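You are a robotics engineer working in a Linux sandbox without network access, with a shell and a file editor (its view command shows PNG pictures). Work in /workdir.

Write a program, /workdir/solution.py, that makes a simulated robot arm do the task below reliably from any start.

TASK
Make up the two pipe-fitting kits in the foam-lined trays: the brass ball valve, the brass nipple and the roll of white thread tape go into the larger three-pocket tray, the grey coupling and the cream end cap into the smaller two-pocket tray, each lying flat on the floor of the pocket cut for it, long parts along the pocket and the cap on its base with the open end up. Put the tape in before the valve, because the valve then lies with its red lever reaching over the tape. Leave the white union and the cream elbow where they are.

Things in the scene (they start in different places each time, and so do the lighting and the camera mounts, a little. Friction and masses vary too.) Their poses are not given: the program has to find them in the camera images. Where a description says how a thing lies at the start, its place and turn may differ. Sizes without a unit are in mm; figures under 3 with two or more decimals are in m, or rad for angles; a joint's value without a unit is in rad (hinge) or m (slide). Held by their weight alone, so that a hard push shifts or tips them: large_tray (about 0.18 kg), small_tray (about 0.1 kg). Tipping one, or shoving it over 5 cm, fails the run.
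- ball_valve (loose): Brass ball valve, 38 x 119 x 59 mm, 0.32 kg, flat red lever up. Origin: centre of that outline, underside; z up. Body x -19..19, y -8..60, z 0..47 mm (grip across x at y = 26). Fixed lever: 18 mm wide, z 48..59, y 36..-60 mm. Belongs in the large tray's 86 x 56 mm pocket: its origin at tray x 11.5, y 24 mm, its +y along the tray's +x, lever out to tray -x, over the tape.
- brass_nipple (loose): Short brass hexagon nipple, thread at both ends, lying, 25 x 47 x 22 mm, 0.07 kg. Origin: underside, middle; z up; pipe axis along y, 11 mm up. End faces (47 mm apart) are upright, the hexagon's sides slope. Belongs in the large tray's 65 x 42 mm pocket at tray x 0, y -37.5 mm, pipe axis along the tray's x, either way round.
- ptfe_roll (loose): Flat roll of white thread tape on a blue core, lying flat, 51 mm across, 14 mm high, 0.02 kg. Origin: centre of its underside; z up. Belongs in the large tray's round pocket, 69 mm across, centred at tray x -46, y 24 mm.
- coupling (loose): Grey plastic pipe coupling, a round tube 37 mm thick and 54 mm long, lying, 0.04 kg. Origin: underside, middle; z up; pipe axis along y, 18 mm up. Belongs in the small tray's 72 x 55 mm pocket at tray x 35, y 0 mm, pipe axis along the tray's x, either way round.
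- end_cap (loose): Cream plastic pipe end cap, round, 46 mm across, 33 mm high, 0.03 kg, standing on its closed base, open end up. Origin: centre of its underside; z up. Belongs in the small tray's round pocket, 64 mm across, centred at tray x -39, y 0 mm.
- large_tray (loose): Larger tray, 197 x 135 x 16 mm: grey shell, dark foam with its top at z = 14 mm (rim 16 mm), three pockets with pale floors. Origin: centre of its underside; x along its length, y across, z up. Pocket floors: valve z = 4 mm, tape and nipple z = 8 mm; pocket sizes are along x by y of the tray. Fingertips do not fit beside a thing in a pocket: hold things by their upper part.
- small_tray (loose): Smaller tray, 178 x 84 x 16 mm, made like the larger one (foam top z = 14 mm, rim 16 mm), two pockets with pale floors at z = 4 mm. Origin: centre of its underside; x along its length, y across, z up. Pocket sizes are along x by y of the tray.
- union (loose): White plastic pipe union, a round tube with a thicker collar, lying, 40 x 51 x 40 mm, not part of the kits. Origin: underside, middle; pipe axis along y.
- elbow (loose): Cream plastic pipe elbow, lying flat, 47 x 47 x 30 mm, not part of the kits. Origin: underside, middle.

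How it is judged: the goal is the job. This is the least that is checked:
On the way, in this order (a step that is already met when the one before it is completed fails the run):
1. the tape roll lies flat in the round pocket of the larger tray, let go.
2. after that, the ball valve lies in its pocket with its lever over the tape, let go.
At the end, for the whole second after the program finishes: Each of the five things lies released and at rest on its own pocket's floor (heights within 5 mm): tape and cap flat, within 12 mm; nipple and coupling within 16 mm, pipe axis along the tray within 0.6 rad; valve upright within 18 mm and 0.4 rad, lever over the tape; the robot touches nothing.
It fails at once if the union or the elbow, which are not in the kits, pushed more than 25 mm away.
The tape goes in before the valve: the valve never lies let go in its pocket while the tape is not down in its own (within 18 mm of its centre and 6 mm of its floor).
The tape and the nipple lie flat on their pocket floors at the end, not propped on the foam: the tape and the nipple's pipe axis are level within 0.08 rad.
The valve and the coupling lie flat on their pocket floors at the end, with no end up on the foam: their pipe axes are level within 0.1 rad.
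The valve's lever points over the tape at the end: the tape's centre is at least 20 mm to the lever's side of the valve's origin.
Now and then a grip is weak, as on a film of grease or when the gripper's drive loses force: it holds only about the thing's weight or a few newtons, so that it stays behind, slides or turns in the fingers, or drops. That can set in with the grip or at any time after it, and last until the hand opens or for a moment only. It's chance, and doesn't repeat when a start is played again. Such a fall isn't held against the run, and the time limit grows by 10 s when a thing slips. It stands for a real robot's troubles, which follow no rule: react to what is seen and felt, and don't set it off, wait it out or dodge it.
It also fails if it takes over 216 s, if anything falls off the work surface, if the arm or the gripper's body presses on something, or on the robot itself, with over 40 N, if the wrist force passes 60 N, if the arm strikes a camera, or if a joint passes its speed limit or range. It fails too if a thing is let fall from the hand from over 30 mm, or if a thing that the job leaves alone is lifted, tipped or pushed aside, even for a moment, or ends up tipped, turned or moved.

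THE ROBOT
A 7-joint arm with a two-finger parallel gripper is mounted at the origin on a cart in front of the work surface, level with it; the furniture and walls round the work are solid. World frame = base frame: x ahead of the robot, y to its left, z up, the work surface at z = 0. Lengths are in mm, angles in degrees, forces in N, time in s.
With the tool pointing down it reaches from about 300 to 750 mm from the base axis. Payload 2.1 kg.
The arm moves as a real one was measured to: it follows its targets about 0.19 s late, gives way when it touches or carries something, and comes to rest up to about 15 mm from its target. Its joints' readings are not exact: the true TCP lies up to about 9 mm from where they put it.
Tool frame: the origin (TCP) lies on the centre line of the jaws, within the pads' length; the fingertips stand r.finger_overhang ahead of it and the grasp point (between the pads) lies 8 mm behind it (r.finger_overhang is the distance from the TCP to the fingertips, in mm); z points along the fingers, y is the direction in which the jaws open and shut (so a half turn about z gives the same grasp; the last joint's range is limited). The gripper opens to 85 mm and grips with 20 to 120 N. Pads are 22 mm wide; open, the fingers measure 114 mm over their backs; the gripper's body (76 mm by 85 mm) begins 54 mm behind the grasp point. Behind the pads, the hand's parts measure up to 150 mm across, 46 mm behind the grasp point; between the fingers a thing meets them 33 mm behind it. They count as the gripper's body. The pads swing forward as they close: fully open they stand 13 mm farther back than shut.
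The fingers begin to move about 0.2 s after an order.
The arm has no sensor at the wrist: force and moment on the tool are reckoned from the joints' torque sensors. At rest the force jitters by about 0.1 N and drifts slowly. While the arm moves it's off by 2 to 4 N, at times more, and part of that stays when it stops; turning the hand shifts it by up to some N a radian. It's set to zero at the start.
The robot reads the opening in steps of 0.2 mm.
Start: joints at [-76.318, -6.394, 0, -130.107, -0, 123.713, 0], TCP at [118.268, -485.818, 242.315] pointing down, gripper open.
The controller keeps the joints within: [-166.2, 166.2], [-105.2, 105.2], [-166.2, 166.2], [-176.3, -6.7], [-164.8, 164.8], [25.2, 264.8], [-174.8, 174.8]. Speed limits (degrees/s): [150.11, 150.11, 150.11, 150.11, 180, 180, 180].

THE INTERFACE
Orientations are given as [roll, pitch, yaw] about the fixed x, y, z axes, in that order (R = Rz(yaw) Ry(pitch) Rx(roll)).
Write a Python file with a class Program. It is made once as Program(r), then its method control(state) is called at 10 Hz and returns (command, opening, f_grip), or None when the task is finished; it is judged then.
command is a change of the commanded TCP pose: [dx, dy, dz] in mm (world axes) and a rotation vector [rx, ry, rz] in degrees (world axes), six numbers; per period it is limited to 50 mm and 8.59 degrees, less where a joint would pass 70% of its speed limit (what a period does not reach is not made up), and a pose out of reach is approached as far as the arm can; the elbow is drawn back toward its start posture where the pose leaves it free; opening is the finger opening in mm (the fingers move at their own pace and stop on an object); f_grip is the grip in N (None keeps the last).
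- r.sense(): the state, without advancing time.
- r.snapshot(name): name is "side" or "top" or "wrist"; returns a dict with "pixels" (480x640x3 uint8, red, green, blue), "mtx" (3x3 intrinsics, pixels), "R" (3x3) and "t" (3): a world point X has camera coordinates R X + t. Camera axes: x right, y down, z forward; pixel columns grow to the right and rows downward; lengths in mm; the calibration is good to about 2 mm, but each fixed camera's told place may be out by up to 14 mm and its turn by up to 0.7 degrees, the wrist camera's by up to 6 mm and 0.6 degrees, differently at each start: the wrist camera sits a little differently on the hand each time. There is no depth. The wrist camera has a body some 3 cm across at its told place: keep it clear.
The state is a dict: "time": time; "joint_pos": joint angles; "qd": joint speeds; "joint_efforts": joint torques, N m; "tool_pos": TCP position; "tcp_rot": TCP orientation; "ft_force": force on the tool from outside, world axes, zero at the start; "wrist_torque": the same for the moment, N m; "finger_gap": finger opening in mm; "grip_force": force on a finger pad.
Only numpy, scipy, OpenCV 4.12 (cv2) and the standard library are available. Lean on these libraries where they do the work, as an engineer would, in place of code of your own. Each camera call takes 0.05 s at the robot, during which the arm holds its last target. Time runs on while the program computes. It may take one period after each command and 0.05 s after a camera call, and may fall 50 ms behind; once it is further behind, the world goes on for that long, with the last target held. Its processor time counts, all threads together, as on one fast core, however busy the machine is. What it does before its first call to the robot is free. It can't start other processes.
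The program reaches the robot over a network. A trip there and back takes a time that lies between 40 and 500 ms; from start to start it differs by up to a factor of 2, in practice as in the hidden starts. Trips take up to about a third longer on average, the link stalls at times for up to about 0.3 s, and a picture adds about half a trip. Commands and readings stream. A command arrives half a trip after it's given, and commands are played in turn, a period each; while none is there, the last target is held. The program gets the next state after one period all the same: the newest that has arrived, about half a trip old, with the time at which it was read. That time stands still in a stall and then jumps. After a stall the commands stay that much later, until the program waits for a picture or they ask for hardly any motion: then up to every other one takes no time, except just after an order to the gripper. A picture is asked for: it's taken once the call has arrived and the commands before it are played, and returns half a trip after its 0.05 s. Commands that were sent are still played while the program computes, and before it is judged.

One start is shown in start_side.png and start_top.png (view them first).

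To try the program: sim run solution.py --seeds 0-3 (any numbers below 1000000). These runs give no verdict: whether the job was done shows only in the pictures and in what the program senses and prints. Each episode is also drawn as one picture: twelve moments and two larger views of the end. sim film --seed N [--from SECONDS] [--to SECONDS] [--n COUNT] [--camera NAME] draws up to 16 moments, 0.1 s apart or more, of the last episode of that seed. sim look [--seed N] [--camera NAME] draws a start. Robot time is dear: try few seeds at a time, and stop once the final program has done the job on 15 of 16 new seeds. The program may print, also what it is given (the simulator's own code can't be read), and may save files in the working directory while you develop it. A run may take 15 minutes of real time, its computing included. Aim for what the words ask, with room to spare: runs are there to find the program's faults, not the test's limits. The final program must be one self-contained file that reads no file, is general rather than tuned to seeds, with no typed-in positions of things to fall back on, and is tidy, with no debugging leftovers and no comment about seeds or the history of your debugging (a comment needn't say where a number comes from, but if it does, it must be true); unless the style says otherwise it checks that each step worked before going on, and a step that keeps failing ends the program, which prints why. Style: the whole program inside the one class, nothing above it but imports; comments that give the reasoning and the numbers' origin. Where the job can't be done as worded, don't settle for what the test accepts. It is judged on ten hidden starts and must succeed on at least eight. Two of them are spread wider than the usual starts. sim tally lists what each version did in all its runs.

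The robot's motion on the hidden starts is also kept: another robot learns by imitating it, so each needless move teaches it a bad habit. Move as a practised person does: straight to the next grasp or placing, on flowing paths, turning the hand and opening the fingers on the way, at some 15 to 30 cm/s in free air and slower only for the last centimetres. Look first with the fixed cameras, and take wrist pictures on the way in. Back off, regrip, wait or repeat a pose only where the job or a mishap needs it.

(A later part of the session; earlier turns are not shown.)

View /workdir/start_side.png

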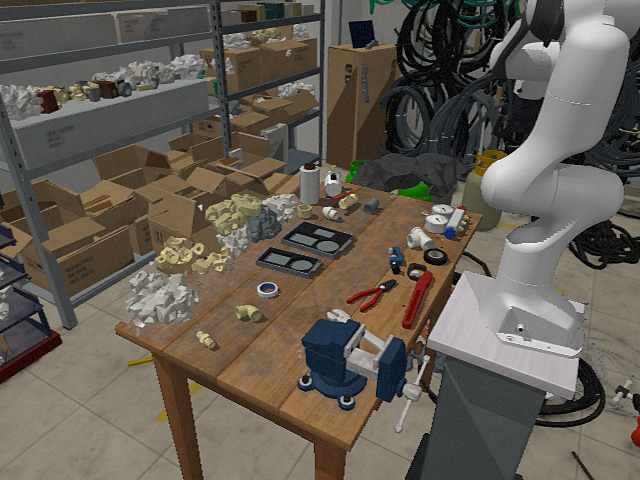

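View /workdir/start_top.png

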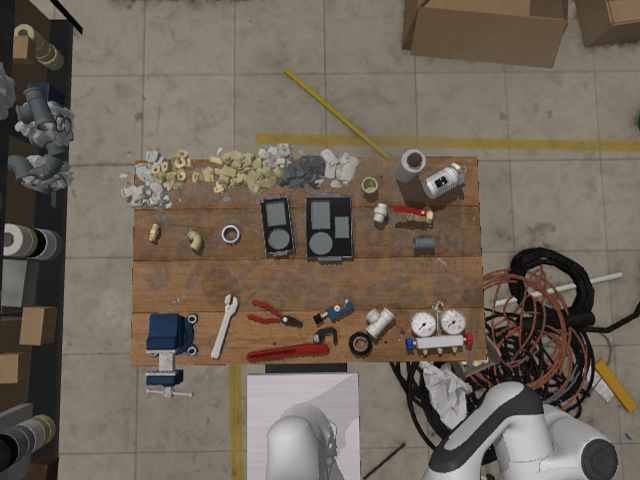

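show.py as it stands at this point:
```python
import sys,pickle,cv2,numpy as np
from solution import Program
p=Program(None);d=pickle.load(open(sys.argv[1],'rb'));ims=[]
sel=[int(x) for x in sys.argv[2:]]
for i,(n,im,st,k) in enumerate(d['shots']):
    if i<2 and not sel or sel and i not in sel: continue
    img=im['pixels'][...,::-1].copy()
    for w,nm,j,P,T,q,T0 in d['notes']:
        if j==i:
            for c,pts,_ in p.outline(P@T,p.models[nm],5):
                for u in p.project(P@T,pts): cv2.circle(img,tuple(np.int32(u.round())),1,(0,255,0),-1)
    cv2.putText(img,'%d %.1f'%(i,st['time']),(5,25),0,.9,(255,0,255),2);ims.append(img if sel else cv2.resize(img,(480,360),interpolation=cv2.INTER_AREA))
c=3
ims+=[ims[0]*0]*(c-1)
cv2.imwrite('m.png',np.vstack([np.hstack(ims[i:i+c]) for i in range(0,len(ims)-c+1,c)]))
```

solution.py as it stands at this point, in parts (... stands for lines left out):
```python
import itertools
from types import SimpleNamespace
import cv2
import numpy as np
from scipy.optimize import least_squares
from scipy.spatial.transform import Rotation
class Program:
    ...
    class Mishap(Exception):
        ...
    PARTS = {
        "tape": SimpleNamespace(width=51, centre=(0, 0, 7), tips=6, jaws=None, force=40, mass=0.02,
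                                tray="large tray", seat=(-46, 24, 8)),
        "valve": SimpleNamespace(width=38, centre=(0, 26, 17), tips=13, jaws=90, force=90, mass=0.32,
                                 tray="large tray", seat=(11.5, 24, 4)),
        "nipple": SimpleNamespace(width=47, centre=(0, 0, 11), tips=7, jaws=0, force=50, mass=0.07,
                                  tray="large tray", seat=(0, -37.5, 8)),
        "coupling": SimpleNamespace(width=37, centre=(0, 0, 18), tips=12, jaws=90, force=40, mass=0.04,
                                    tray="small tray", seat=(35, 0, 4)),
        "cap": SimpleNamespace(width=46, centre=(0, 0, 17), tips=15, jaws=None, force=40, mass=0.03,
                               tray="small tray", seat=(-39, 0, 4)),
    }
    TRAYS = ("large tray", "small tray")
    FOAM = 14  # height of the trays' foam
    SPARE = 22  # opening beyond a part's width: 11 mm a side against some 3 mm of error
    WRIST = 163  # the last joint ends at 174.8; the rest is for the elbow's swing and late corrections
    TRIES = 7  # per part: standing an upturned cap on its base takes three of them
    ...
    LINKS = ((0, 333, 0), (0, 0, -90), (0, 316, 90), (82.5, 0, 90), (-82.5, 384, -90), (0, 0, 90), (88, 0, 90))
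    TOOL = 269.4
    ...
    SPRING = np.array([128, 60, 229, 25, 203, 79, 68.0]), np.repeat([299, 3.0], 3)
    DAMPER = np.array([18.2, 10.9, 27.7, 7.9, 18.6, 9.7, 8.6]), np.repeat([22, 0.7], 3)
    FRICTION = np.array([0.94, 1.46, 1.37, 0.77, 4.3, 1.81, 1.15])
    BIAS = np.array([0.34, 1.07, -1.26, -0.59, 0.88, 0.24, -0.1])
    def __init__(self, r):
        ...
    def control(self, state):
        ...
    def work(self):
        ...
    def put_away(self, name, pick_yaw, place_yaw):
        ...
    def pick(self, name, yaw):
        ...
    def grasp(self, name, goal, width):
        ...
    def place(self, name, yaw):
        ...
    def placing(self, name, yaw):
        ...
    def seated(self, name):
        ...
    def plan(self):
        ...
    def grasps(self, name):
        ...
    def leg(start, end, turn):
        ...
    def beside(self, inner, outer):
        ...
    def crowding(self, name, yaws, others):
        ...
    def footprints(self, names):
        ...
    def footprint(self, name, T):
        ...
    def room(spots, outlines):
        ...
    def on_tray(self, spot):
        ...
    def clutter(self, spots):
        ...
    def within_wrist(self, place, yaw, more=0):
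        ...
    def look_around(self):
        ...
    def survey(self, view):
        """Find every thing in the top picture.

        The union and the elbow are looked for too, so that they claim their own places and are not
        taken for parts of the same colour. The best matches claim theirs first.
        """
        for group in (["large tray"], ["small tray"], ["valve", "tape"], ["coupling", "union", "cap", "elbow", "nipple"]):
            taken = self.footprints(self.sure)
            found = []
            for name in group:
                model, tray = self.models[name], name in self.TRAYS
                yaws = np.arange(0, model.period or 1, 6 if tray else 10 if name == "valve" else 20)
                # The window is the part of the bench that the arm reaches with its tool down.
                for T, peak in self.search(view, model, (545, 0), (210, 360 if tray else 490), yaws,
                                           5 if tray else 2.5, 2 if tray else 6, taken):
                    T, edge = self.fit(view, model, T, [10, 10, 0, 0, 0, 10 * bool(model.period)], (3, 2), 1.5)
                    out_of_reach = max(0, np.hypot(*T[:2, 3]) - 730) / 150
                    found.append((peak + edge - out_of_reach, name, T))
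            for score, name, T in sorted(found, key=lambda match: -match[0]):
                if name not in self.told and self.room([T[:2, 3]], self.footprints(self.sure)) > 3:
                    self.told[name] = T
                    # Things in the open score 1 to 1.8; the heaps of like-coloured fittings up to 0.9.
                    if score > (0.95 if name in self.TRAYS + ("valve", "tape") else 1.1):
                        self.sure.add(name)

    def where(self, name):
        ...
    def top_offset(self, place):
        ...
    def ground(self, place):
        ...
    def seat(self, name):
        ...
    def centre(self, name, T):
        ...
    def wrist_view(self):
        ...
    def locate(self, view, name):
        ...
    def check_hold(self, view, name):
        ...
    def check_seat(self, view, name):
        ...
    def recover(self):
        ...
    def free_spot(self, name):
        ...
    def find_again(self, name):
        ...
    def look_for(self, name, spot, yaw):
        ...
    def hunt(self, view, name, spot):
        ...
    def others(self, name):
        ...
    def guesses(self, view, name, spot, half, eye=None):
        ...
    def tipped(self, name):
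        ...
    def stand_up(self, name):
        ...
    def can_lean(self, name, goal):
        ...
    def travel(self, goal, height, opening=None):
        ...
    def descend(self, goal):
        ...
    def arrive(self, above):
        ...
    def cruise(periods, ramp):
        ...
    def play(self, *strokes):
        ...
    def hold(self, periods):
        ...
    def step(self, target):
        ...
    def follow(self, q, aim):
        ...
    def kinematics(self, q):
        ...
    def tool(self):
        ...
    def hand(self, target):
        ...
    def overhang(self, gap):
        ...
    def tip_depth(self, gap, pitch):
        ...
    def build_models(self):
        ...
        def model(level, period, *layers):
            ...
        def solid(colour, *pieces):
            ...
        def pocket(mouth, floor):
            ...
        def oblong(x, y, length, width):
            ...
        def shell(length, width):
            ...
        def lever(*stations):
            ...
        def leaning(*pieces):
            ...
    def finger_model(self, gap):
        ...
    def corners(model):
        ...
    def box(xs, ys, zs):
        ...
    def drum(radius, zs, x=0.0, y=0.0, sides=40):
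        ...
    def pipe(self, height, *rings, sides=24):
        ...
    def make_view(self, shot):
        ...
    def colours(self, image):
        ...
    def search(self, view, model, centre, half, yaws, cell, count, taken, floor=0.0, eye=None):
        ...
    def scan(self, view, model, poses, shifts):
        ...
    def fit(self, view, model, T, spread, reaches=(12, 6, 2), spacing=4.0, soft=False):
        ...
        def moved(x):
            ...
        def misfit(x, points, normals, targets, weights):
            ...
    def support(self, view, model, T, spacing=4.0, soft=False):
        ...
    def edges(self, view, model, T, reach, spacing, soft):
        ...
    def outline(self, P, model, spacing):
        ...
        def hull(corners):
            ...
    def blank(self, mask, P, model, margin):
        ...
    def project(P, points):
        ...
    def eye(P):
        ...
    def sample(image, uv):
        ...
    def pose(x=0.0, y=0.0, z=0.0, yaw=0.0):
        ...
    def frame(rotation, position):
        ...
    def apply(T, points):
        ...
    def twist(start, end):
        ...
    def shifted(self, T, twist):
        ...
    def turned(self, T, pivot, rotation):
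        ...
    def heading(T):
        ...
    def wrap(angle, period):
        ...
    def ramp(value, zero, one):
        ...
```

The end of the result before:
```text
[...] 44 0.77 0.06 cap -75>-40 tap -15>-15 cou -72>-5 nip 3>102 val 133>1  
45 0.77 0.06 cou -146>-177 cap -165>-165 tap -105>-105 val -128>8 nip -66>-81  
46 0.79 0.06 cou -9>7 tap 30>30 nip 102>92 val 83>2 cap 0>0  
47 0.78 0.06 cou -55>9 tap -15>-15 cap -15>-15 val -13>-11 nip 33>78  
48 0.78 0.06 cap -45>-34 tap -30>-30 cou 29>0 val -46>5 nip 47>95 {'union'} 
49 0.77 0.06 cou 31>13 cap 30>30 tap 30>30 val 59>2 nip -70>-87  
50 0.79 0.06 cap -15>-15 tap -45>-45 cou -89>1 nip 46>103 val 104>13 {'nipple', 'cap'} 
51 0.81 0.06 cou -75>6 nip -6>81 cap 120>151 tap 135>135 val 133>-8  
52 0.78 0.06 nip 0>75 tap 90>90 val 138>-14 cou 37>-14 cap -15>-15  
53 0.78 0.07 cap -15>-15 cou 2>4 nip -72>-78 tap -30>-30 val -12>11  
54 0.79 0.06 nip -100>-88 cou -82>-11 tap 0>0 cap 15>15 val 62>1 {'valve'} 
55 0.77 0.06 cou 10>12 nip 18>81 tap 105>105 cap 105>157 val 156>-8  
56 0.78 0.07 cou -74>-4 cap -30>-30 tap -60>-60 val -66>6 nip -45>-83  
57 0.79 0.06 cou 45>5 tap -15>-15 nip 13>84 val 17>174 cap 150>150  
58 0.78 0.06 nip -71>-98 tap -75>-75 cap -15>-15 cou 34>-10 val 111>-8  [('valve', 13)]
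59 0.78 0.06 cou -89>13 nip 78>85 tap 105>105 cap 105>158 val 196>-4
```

```bash
cd /workdir; python3 - <<'E'
s=open('solution.py').read()
a='''                    # Things in the open score 1 to 1.8; the heaps of like-coloured fittings up to 0.9.
                    if score > (0.95 if name in self.TRAYS + ("valve", "tape") else 1.1):'''
assert a in s
s=s.replace(a,'''                    # Things in the open score 1 to 1.8. Fittings of the same colour in the heaps reach
                    # about 1, but nothing else looks like the trays, the red lever or the blue core.
                    if score > (0.65 if name in self.TRAYS + ("valve", "tape") else 1.1):''')
open('solution.py','w').write(s)
s=open('show.py').read().replace("Program(None)","Program(type('R',(),dict(finger_overhang=11)))")
open('show.py','w').write(s)
E
sim run dev.py --seeds 14,35,50,58
```

```text
seed 14: ran (63.54 s, 1.13 s of it while the program computed)
  peaks (forces smoothed over 0.04 s; joint_speed as a share of its limit): {'wrist_N': 10.78, 'joint_speed': 0.53}
  printed:
    [('coupling', -11, 7), ('tape', -45, -45), ('cap', -90, -138), ('valve', -175, 24), ('nipple', -14, -79)] unsure set()
    4.2 #2 find coupling [ 474.8 -351.2   -1.7] d [ -2.9 -21.   -1.7   0.    0.   -1.3] q 0.88
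    10.1 #3 hold coupling [-2.  -0.4 22.2] d [-1.4 -0.5  0.1  1.6 -0.2  0. ] q 0.79
    10.1 #3 find small tray [531.2 163.7  -2.9] d [10.9  0.5 -1.6  0.   0.  -0.4] q 0.79
    12.7 #4 seat coupling [567.1 167.5   2.1] d [  1.1  -0.1   1.   -0.4   1.9 180. ] q 0.53
    15.1 #5 find tape [426.7 337.7  -2.4] d [4.6 2.7 0.4 0.  0.  0. ] q 0.98
    18.1 s, tape: it slipped in the fingers.
    20.2 #6 hunt tape [428.8 336.6  -2.2] d [ 0.8 -0.9 -2.2 -0.8 -2.1 -1.2] q 0.98
    21.4 #7 find tape [428.3 337.2  -2.1] d [-0.6  0.6  0.2  0.1  0.9  0.7] q 0.98
    26.1 #8 hold tape [-1.4 -0.  12.8] d [-2.4  0.1 -0.4 -0.1 -0.5  0. ] q 0.82
    26.1 #8 find large tray [548.6   7.7  -1.6] d [-1.8 -0.3  0.9  0.   0.  -0.4] q 0.71
    28.6 #9 seat tape [498.6  23.    6.7] d [-0.4  0.1  0.4 -1.1  0.5 78.5] q 0.79
    31.7 #10 find cap [ 612.2 -345.3   -1.4] d [-3.9 -3.6  0.2  0.   0.   0. ] q 0.76
    37.2 #11 hold cap [-2.1 -0.1 22.5] d [-2.   0.  -0.5 -0.3  1.5  0. ] q 0.68
    37.2 #11 find small tray [530.7 165.   -1.9] d [-0.5  1.2  1.1  0.   0.  -0.1] q 0.70
    39.8 #12 seat cap [490.9 160.1   2.8] d [-1.1 -0.6  0.7 -0.5  0.1 35.2] q 0.69
    42.5 #13 find valve [ 603.9 -146.6   -1.6] d [-0.6 -1.4 -0.2  0.   0.  -0. ] q 0.78
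    49.0 #14 hold valve [-27.   -4.6  23.2] d [ 0.7 -0.8  1.3  2.   1.3 -0.8] q 0.77
    49.0 #14 find large tray [549.2   7.1  -1.6] d [ 0.7 -0.6  0.   0.   0.  -0.1] q 0.52
    51.4 #15 seat valve [555.9  33.5   0.9] d [-0.3  0.7 -1.5  0.  -1.   0.2] q 0.77
    53.9 #16 find nipple [ 598.4 -214.1   -1.5] d [-0.3 -1.   0.1  0.   0.  -5.1] q 0.85
    58.4 #17 hold nipple [-0.7 -0.4 14.9] d [-1.1 -0.3 -0.3  0.3 -0.   0. ] q 0.71
    58.4 #17 find large tray [547.5   5.8  -1.6] d [-1.7 -1.2  0.   0.   0.   0. ] q 0.53
    61.0 #18 seat nipple [553.8 -32.7   7.1] d [  -0.5   -1.7    0.7    1.6   -1.9 -178.9] q 0.76
    Both kits are made up.
    d/run2210285.pkl
seed 35: ran (63.01 s, 1.57 s of it while the program computed)
  peaks (forces smoothed over 0.04 s; joint_speed as a share of its limit): {'wrist_N': 12.55, 'joint_speed': 0.49}
  printed:
    [('nipple', -99, -77), ('tape', -75, -75), ('cap', -75, -23), ('coupling', 53, 12), ('valve', -14, -167)] unsure {'cap'}
    4.2 #2 find nipple [ 504.7 -408.5   -1.4] d [-3.4 -8.2 -1.4  0.   0.  -1.5] q 0.90
    8.8 #3 hold nipple [-1.1  0.5 15.3] d [-2.5  0.5  0.2  0.4 -0.  -0. ] q 0.78
    8.8 #3 find large tray [501.9 -87.3  -2. ] d [ 4.8  2.1 -0.8  0.   0.  -0.1] q 0.76
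    11.2 #4 seat nipple [ 510.7 -124.7    6.8] d [  0.4  -0.9   0.8   0.8   5.  179.2] q 0.79
    13.2 #5 find tape [ 571.  -205.4   -1.9] d [ 0.4 -0.7 -0.   0.   0.   0. ] q 0.98
    17.4 #6 hold tape [-0.2  0.1 13.6] d [-2.4  0.1  0.3 -0.7  0.7  0. ] q 0.76
    17.4 #6 find large tray [502.8 -86.4  -1.6] d [0.9 0.9 0.4 0.  0.  0.1] q 0.76
    19.8 #7 seat tape [452.  -72.5   6.5] d [-0.6  0.8  0.  -0.5  0.3 77.4] q 0.67
    22.5 #8 find cap [713.1  66.9  -1.6] d [-15.5   2.4   0.    0.    0.    0. ] q 0.07
    22.5 s, cap: the cap is not where it was expected.
    24.3 #9 hunt cap [784.8 -34.9  -1.6] d [ 57.7 -99.3  -1.6   0.    0.   13.2] q 0.13
    26.5 #10 hunt cap [ 670.9 -142.3   -1.6] d [ 4.4 36.3 -1.6  0.   0.   9.5] q 0.11
    28.3 #11 hunt cap [772.4 102.4  -1.6] d [ 82.4 102.4  -1.6   0.    0.    0.4] q 0.25
    30.2 #12 hunt cap [684.  216.6  -1.5] d [17.6 38.  -1.5  0.   0.  -2.7] q 0.47
    32.0 #13 find cap [683.7 217.8  -1.5] d [-0.4  1.2  0.   0.   0.   0. ] q 0.40
    36.3 #14 hold cap [-0.4  0.5 23.8] d [-1.4  0.4  0.6 -0.8  1.1 -0. ] q 0.79
    36.3 #14 find small tray [508.7 159.9  -1.7] d [ 6.   1.  -0.2  0.   0.  -0.1] q 0.84
    38.8 #15 seat cap [470.3 152.6   2.6] d [-0.2  0.7  0.3 -1.1  0.  75.5] q 0.76
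    42.2 #16 find coupling [ 640.3 -310.7   -1.5] d [-0.1 -2.2  0.2  0.   0.   0.9] q 0.96
    47.4 #17 hold coupling [ 0.6  0.4 21.9] d [ 0.3  0.4  0.4 -1.5 -2.4 -0. ] q 0.73
    47.4 #17 find small tray [508.9 158.8  -2.2] d [ 0.2 -1.2 -0.5  0.   0.   0.1] q 0.89
    49.9 #18 seat coupling [543.  166.2   2.1] d [  -0.1    0.2    0.3   -0.1   -0.3 -178.8] q 0.58
    52.2 #19 find valve [520.6 354.4  -2. ] d [ 6.9 -2.3  0.2  0.   0.   0.4] q 0.78
    58.0 #20 hold valve [24.8 -0.3 22.9] d [-2.5 -0.3  0.6  0.   0.5 -0.5] q 0.61
    58.0 #20 find large tray [503.  -88.3  -1.6] d [ 0.1 -2.   0.   0.   0.  -0.2] q 0.85
    60.6 #21 seat valve [507.2 -62.5   3.6] d [-1.6 -0.1  1.1  0.7  1.  -0.6] q 0.69
    Both kits are made up.
    d/run2210106.pkl
seed 50: ran (89.7 s, 5.34 s of it while the program computed)
  peaks (forces smoothed over 0.04 s; joint_speed as a share of its limit): {'wrist_N': 5.69, 'joint_speed': 0.46}
  printed:
    [('cap', 30, 30), ('tape', 45, 45), ('coupling', 91, 2), ('nipple', 27, 104), ('valve', 106, 14)] unsure {'cap'}
    5.5 #2 find cap [687.5  28.2   0. ] d [-23.7 -33.5   0.    0.    0.    0. ] q 0.15
    5.5 s, cap: the cap is not where it was expected.
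    7.3 #3 hunt cap [665.9  25.8   0. ] d [-45.3 -35.9   0.    0.    0.   -3.4] q 0.12
    9.4 #4 hunt cap [ 678.7 -127.8    0. ] d [12.2 50.7  0.   0.   0.  14.6] q 0.65
    11.1 #5 find cap [ 679.7 -125.1    0. ] d [0.9 2.7 0.  0.  0.  0. ] q 0.43
    15.6 #6 hold cap [ 0.8  0.6 25.1] d [ 0.7  0.4  1.7 -1.1  0.9  0. ] q 0.55
    15.6 #6 find small tray [ 471.8 -173.4   -2.2] d [14.5  4.2 -2.2  0.   0.   0. ] q 0.76
    18.1 #7 seat cap [ 433.6 -176.2    3.1] d [  0.8  -1.7   1.3  -1.2  -0.2 104.5] q 0.56
    20.2 #8 find tape [ 529.9 -322.5   -1.7] d [-0.5 -3.6  0.4  0.   0.   0. ] q 0.90
    25.0 #9 hold tape [ 1.4  0.1 13.8] d [ 1.   0.1  0.4 -0.7 -0.6 -0. ] q 0.80
    25.0 #9 find large tray [594.4  37.8  -1.6] d [ 3.6  1.9  0.2  0.   0.  -0.3] q 0.72
    27.6 #10 seat tape [544.   50.    6.2] d [-0.1 -0.3 -0.3 -1.  -0.4 76.5] q 0.76
    30.4 #11 find coupling [ 605.3 -318.7   -1.4] d [ 0.4 -2.3  0.2  0.   0.  -0.1] q 0.93
    35.1 #12 hold coupling [ 1.4  1.5 21.8] d [ 2.   1.4  0.5 -4.4 -1.8  0. ] q 0.69
    35.1 #12 find small tray [ 471.7 -174.7   -1.7] d [-0.2 -1.3  0.5  0.   0.  -0.2] q 0.76
    37.4 #13 seat coupling [ 507.2 -177.1    3.5] d [  0.5  -3.3   1.2 -12.4   0.2   0.2] q 0.56
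    39.5 #14 find nipple [ 643.8 -141.1   -1.5] d [-30.1 -10.6   0.    0.    0.  -16.6] q 0.04
    39.5 s, nipple: the nipple is not where it was expected.
    41.3 #15 hunt nipple [ 786.4 -209.5   -1.5] d [112.5 -79.   -1.5   0.    0.    1. ] q 0.31
    43.2 #16 hunt nipple [ 784.2 -205.3   -1.7] d [117.7 -26.8  -1.7   0.    0.    0.7] q 0.25
    45.2 #17 hunt nipple [777.9  97.2  -1.5] d [ 87.9  97.2  -1.5   0.    0.  116.6] q 0.54
    47.5 #18 find nipple [761.3 113.6  -1.5] d [-16.6  16.4   0.    0.    0.    7.2] q -0.00
    47.5 s, nipple: the nipple is not where it was expected.
    49.3 #19 hunt nipple [796.3  17.6  -1.5] d [ 72.  -72.9  -1.5   0.    0.   23.5] q 0.23
    hunt nothing
    54.0 #21 hunt nipple [694.1 162.6  -1.5] d [ 27.6 -16.   -1.5   0.    0.   72.2] q 0.75
    56.2 #22 find nipple [664.1 140.6  -1.5] d [-30. -22.   0.   0.   0.   0.] q 0.00
    56.2 s, nipple: the nipple is not where it was expected.
    57.8 #23 hunt nipple [660.4 217.5  -1.6] d [-33.7  54.9  -1.6   0.    0.  158.8] q 0.22
    59.9 #24 hunt nipple [565.9 386.6  -1.4] d [-31.6  41.6  -1.4   0.    0.   13.8] q 0.24
    61.8 #25 hunt nipple [694.2 162.1  -1.5] d [ 27.7 -16.5  -1.5   0.    0.   72.3] q 0.75
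    64.0 #26 find nipple [664.2 142.1  -1.5] d [-30. -20.   0.   0.   0.  -4.] q 0.00
    64.0 s, nipple: the nipple is not where it was expected.
    65.6 #27 hunt nipple [659.6 218.4  -1.6] d [-34.6  56.4  -1.6   0.    0.  157.3] q 0.21
    hunt nothing
    69.6 #29 hunt nipple [694.1 162.   -1.5] d [ 27.7 -16.6  -1.5   0.    0.   72.1] q 0.75
    71.8 #30 find nipple [664.1 142.   -1.5] d [-30. -20.   0.   0.   0.   0.] q 0.00
    71.8 s, nipple: the nipple is not where it was expected.
    73.5 #31 hunt nipple [570.6 121.8  -1.6] d [-123.5  -40.1   -1.6    0.     0.    -5.9] q 0.21
    hunt nothing
    77.5 #33 hunt nipple [694.1 162.   -1.5] d [ 27.6 -16.6  -1.5   0.    0.   72.4] q 0.74
    79.8 #34 find nipple [664.1 132.   -1.5] d [-30. -30.   0.   0.   0. -12.] q 0.00
    79.8 s, nipple: the nipple is not where it was expected.
    81.4 #35 hunt nipple [785.3 279.5  -1.6] d [ 91.2 117.5  -1.6   0.    0.   30.5] q 0.28
    83.4 #36 hunt nipple [565.8 387.1  -1.4] d [-31.7  42.1  -1.4   0.    0.   13.7] q 0.25
    85.5 #37 hunt nipple [693.8 162.7  -1.5] d [ 27.4 -15.9  -1.5   0.    0.   72.3] q 0.83
    87.6 #38 find nipple [663.8 140.7  -1.5] d [-30. -22.   0.   0.   0.   8.] q 0.00
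    87.6 s, nipple: the nipple is not where it was expected.
    Stopping: the nipple could not be put in its pocket.
    d/run2210804.pkl
seed 58: ran (49.13 s, 1.15 s of it while the program computed)
  peaks (forces smoothed over 0.04 s; joint_speed as a share of its limit): {'wrist_N': 7.06, 'joint_speed': 0.46}
  printed:
    [('nipple', -71, -98), ('tape', -90, -90), ('cap', -30, -30), ('coupling', 34, -10), ('valve', 112, -8)] unsure set()
    3.7 #2 find nipple [ 427.5 -322.1   -1.5] d [-9.9 -1.2 -1.5  0.   0.   0.7] q 0.87
    7.6 #3 hold nipple [-1.6 -0.2 16.9] d [-1.9 -0.2  1.  -0.1  0.   0. ] q 0.76
    7.6 #3 find large tray [ 497.5 -115.1   -1.4] d [ 3.8  2.2  0.   0.   0.  -0.4] q 0.57
    9.8 #4 seat nipple [ 491.1 -151.6    6.4] d [  -1.2    0.6   -0.2    0.6   -1.  -178.7] q 0.78
    11.8 #5 find tape [ 528.5 -324.9   -1.4] d [-0.9 -1.7  0.   0.   0.   0. ] q 0.97
    15.9 #6 hold tape [-1.7  0.1 13.5] d [-2.2  0.2  0.2 -0.1  0.4  0. ] q 0.78
    15.9 #6 find large tray [ 498.7 -114.3   -1.4] d [ 1.3  0.8  0.   0.   0.  -0. ] q 0.59
    18.2 #7 seat tape [455.6 -83.6   6.9] d [-0.8  0.5  0.3 -0.6 -0.  98.2] q 0.67
    20.6 #8 find cap [ 633.3 -237.3   -1.5] d [ 1.7 -2.  -0.2  0.   0.   0. ] q 0.79
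    24.9 #9 hold cap [-0.4  0.5 23.8] d [-1.2  0.4  0.3 -0.8  0.7 -0. ] q 0.78
    24.9 #9 find small tray [578.7  53.6  -2.2] d [ 7.3  2.7 -0.7  0.   0.  -0.3] q 0.74
    27.1 #10 seat cap [540.4  59.7   2.5] d [  0.1  -0.8   0.7  -1.2   0.2 101.9] q 0.76
    29.7 #11 find coupling [541.2 346.9  -2.1] d [ 9.8  5.7 -0.1  0.   0.   0.8] q 0.94
    34.2 #12 hold coupling [-0.5  0.4 21.9] d [-0.7  0.4  0.2 -0.9  1.2 -0. ] q 0.72
    34.2 #12 find small tray [579.   51.3  -2.5] d [ 0.4 -2.3 -0.3  0.   0.   0. ] q 0.89
    36.5 #13 seat coupling [613.3  46.6   4.2] d [  -0.2    1.4    2.7    0.5    7.7 -179.3] q 0.52
    39.7 #14 find valve [454.7 284.3  -2.5] d [ 2.3  4.6 -0.1  0.   0.  -0.3] q 0.88
    44.7 #15 hold valve [-25.    1.1  25.4] d [ 0.6  1.2  2.5 -2.4 -2.5 -0. ] q 0.74
    44.7 #15 find large tray [ 499.4 -116.9   -1.4] d [ 0.7 -2.6  0.   0.   0.  -0.1] q 0.59
    46.8 #16 seat valve [512.5 -94.1   2.2] d [-1.7  0.6 -0.4  2.3 -2.3  0.2] q 0.72
    Both kits are made up.
    d/run2209899.pkl
seed 14 drawn, picture: /workdir/pics/film_15_14.png
seed 35 drawn, picture: /workdir/pics/film_15_35.png
seed 50 drawn, picture: /workdir/pics/film_15_50.png
seed 58 drawn, picture: /workdir/pics/film_15_58.png
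4 run
```

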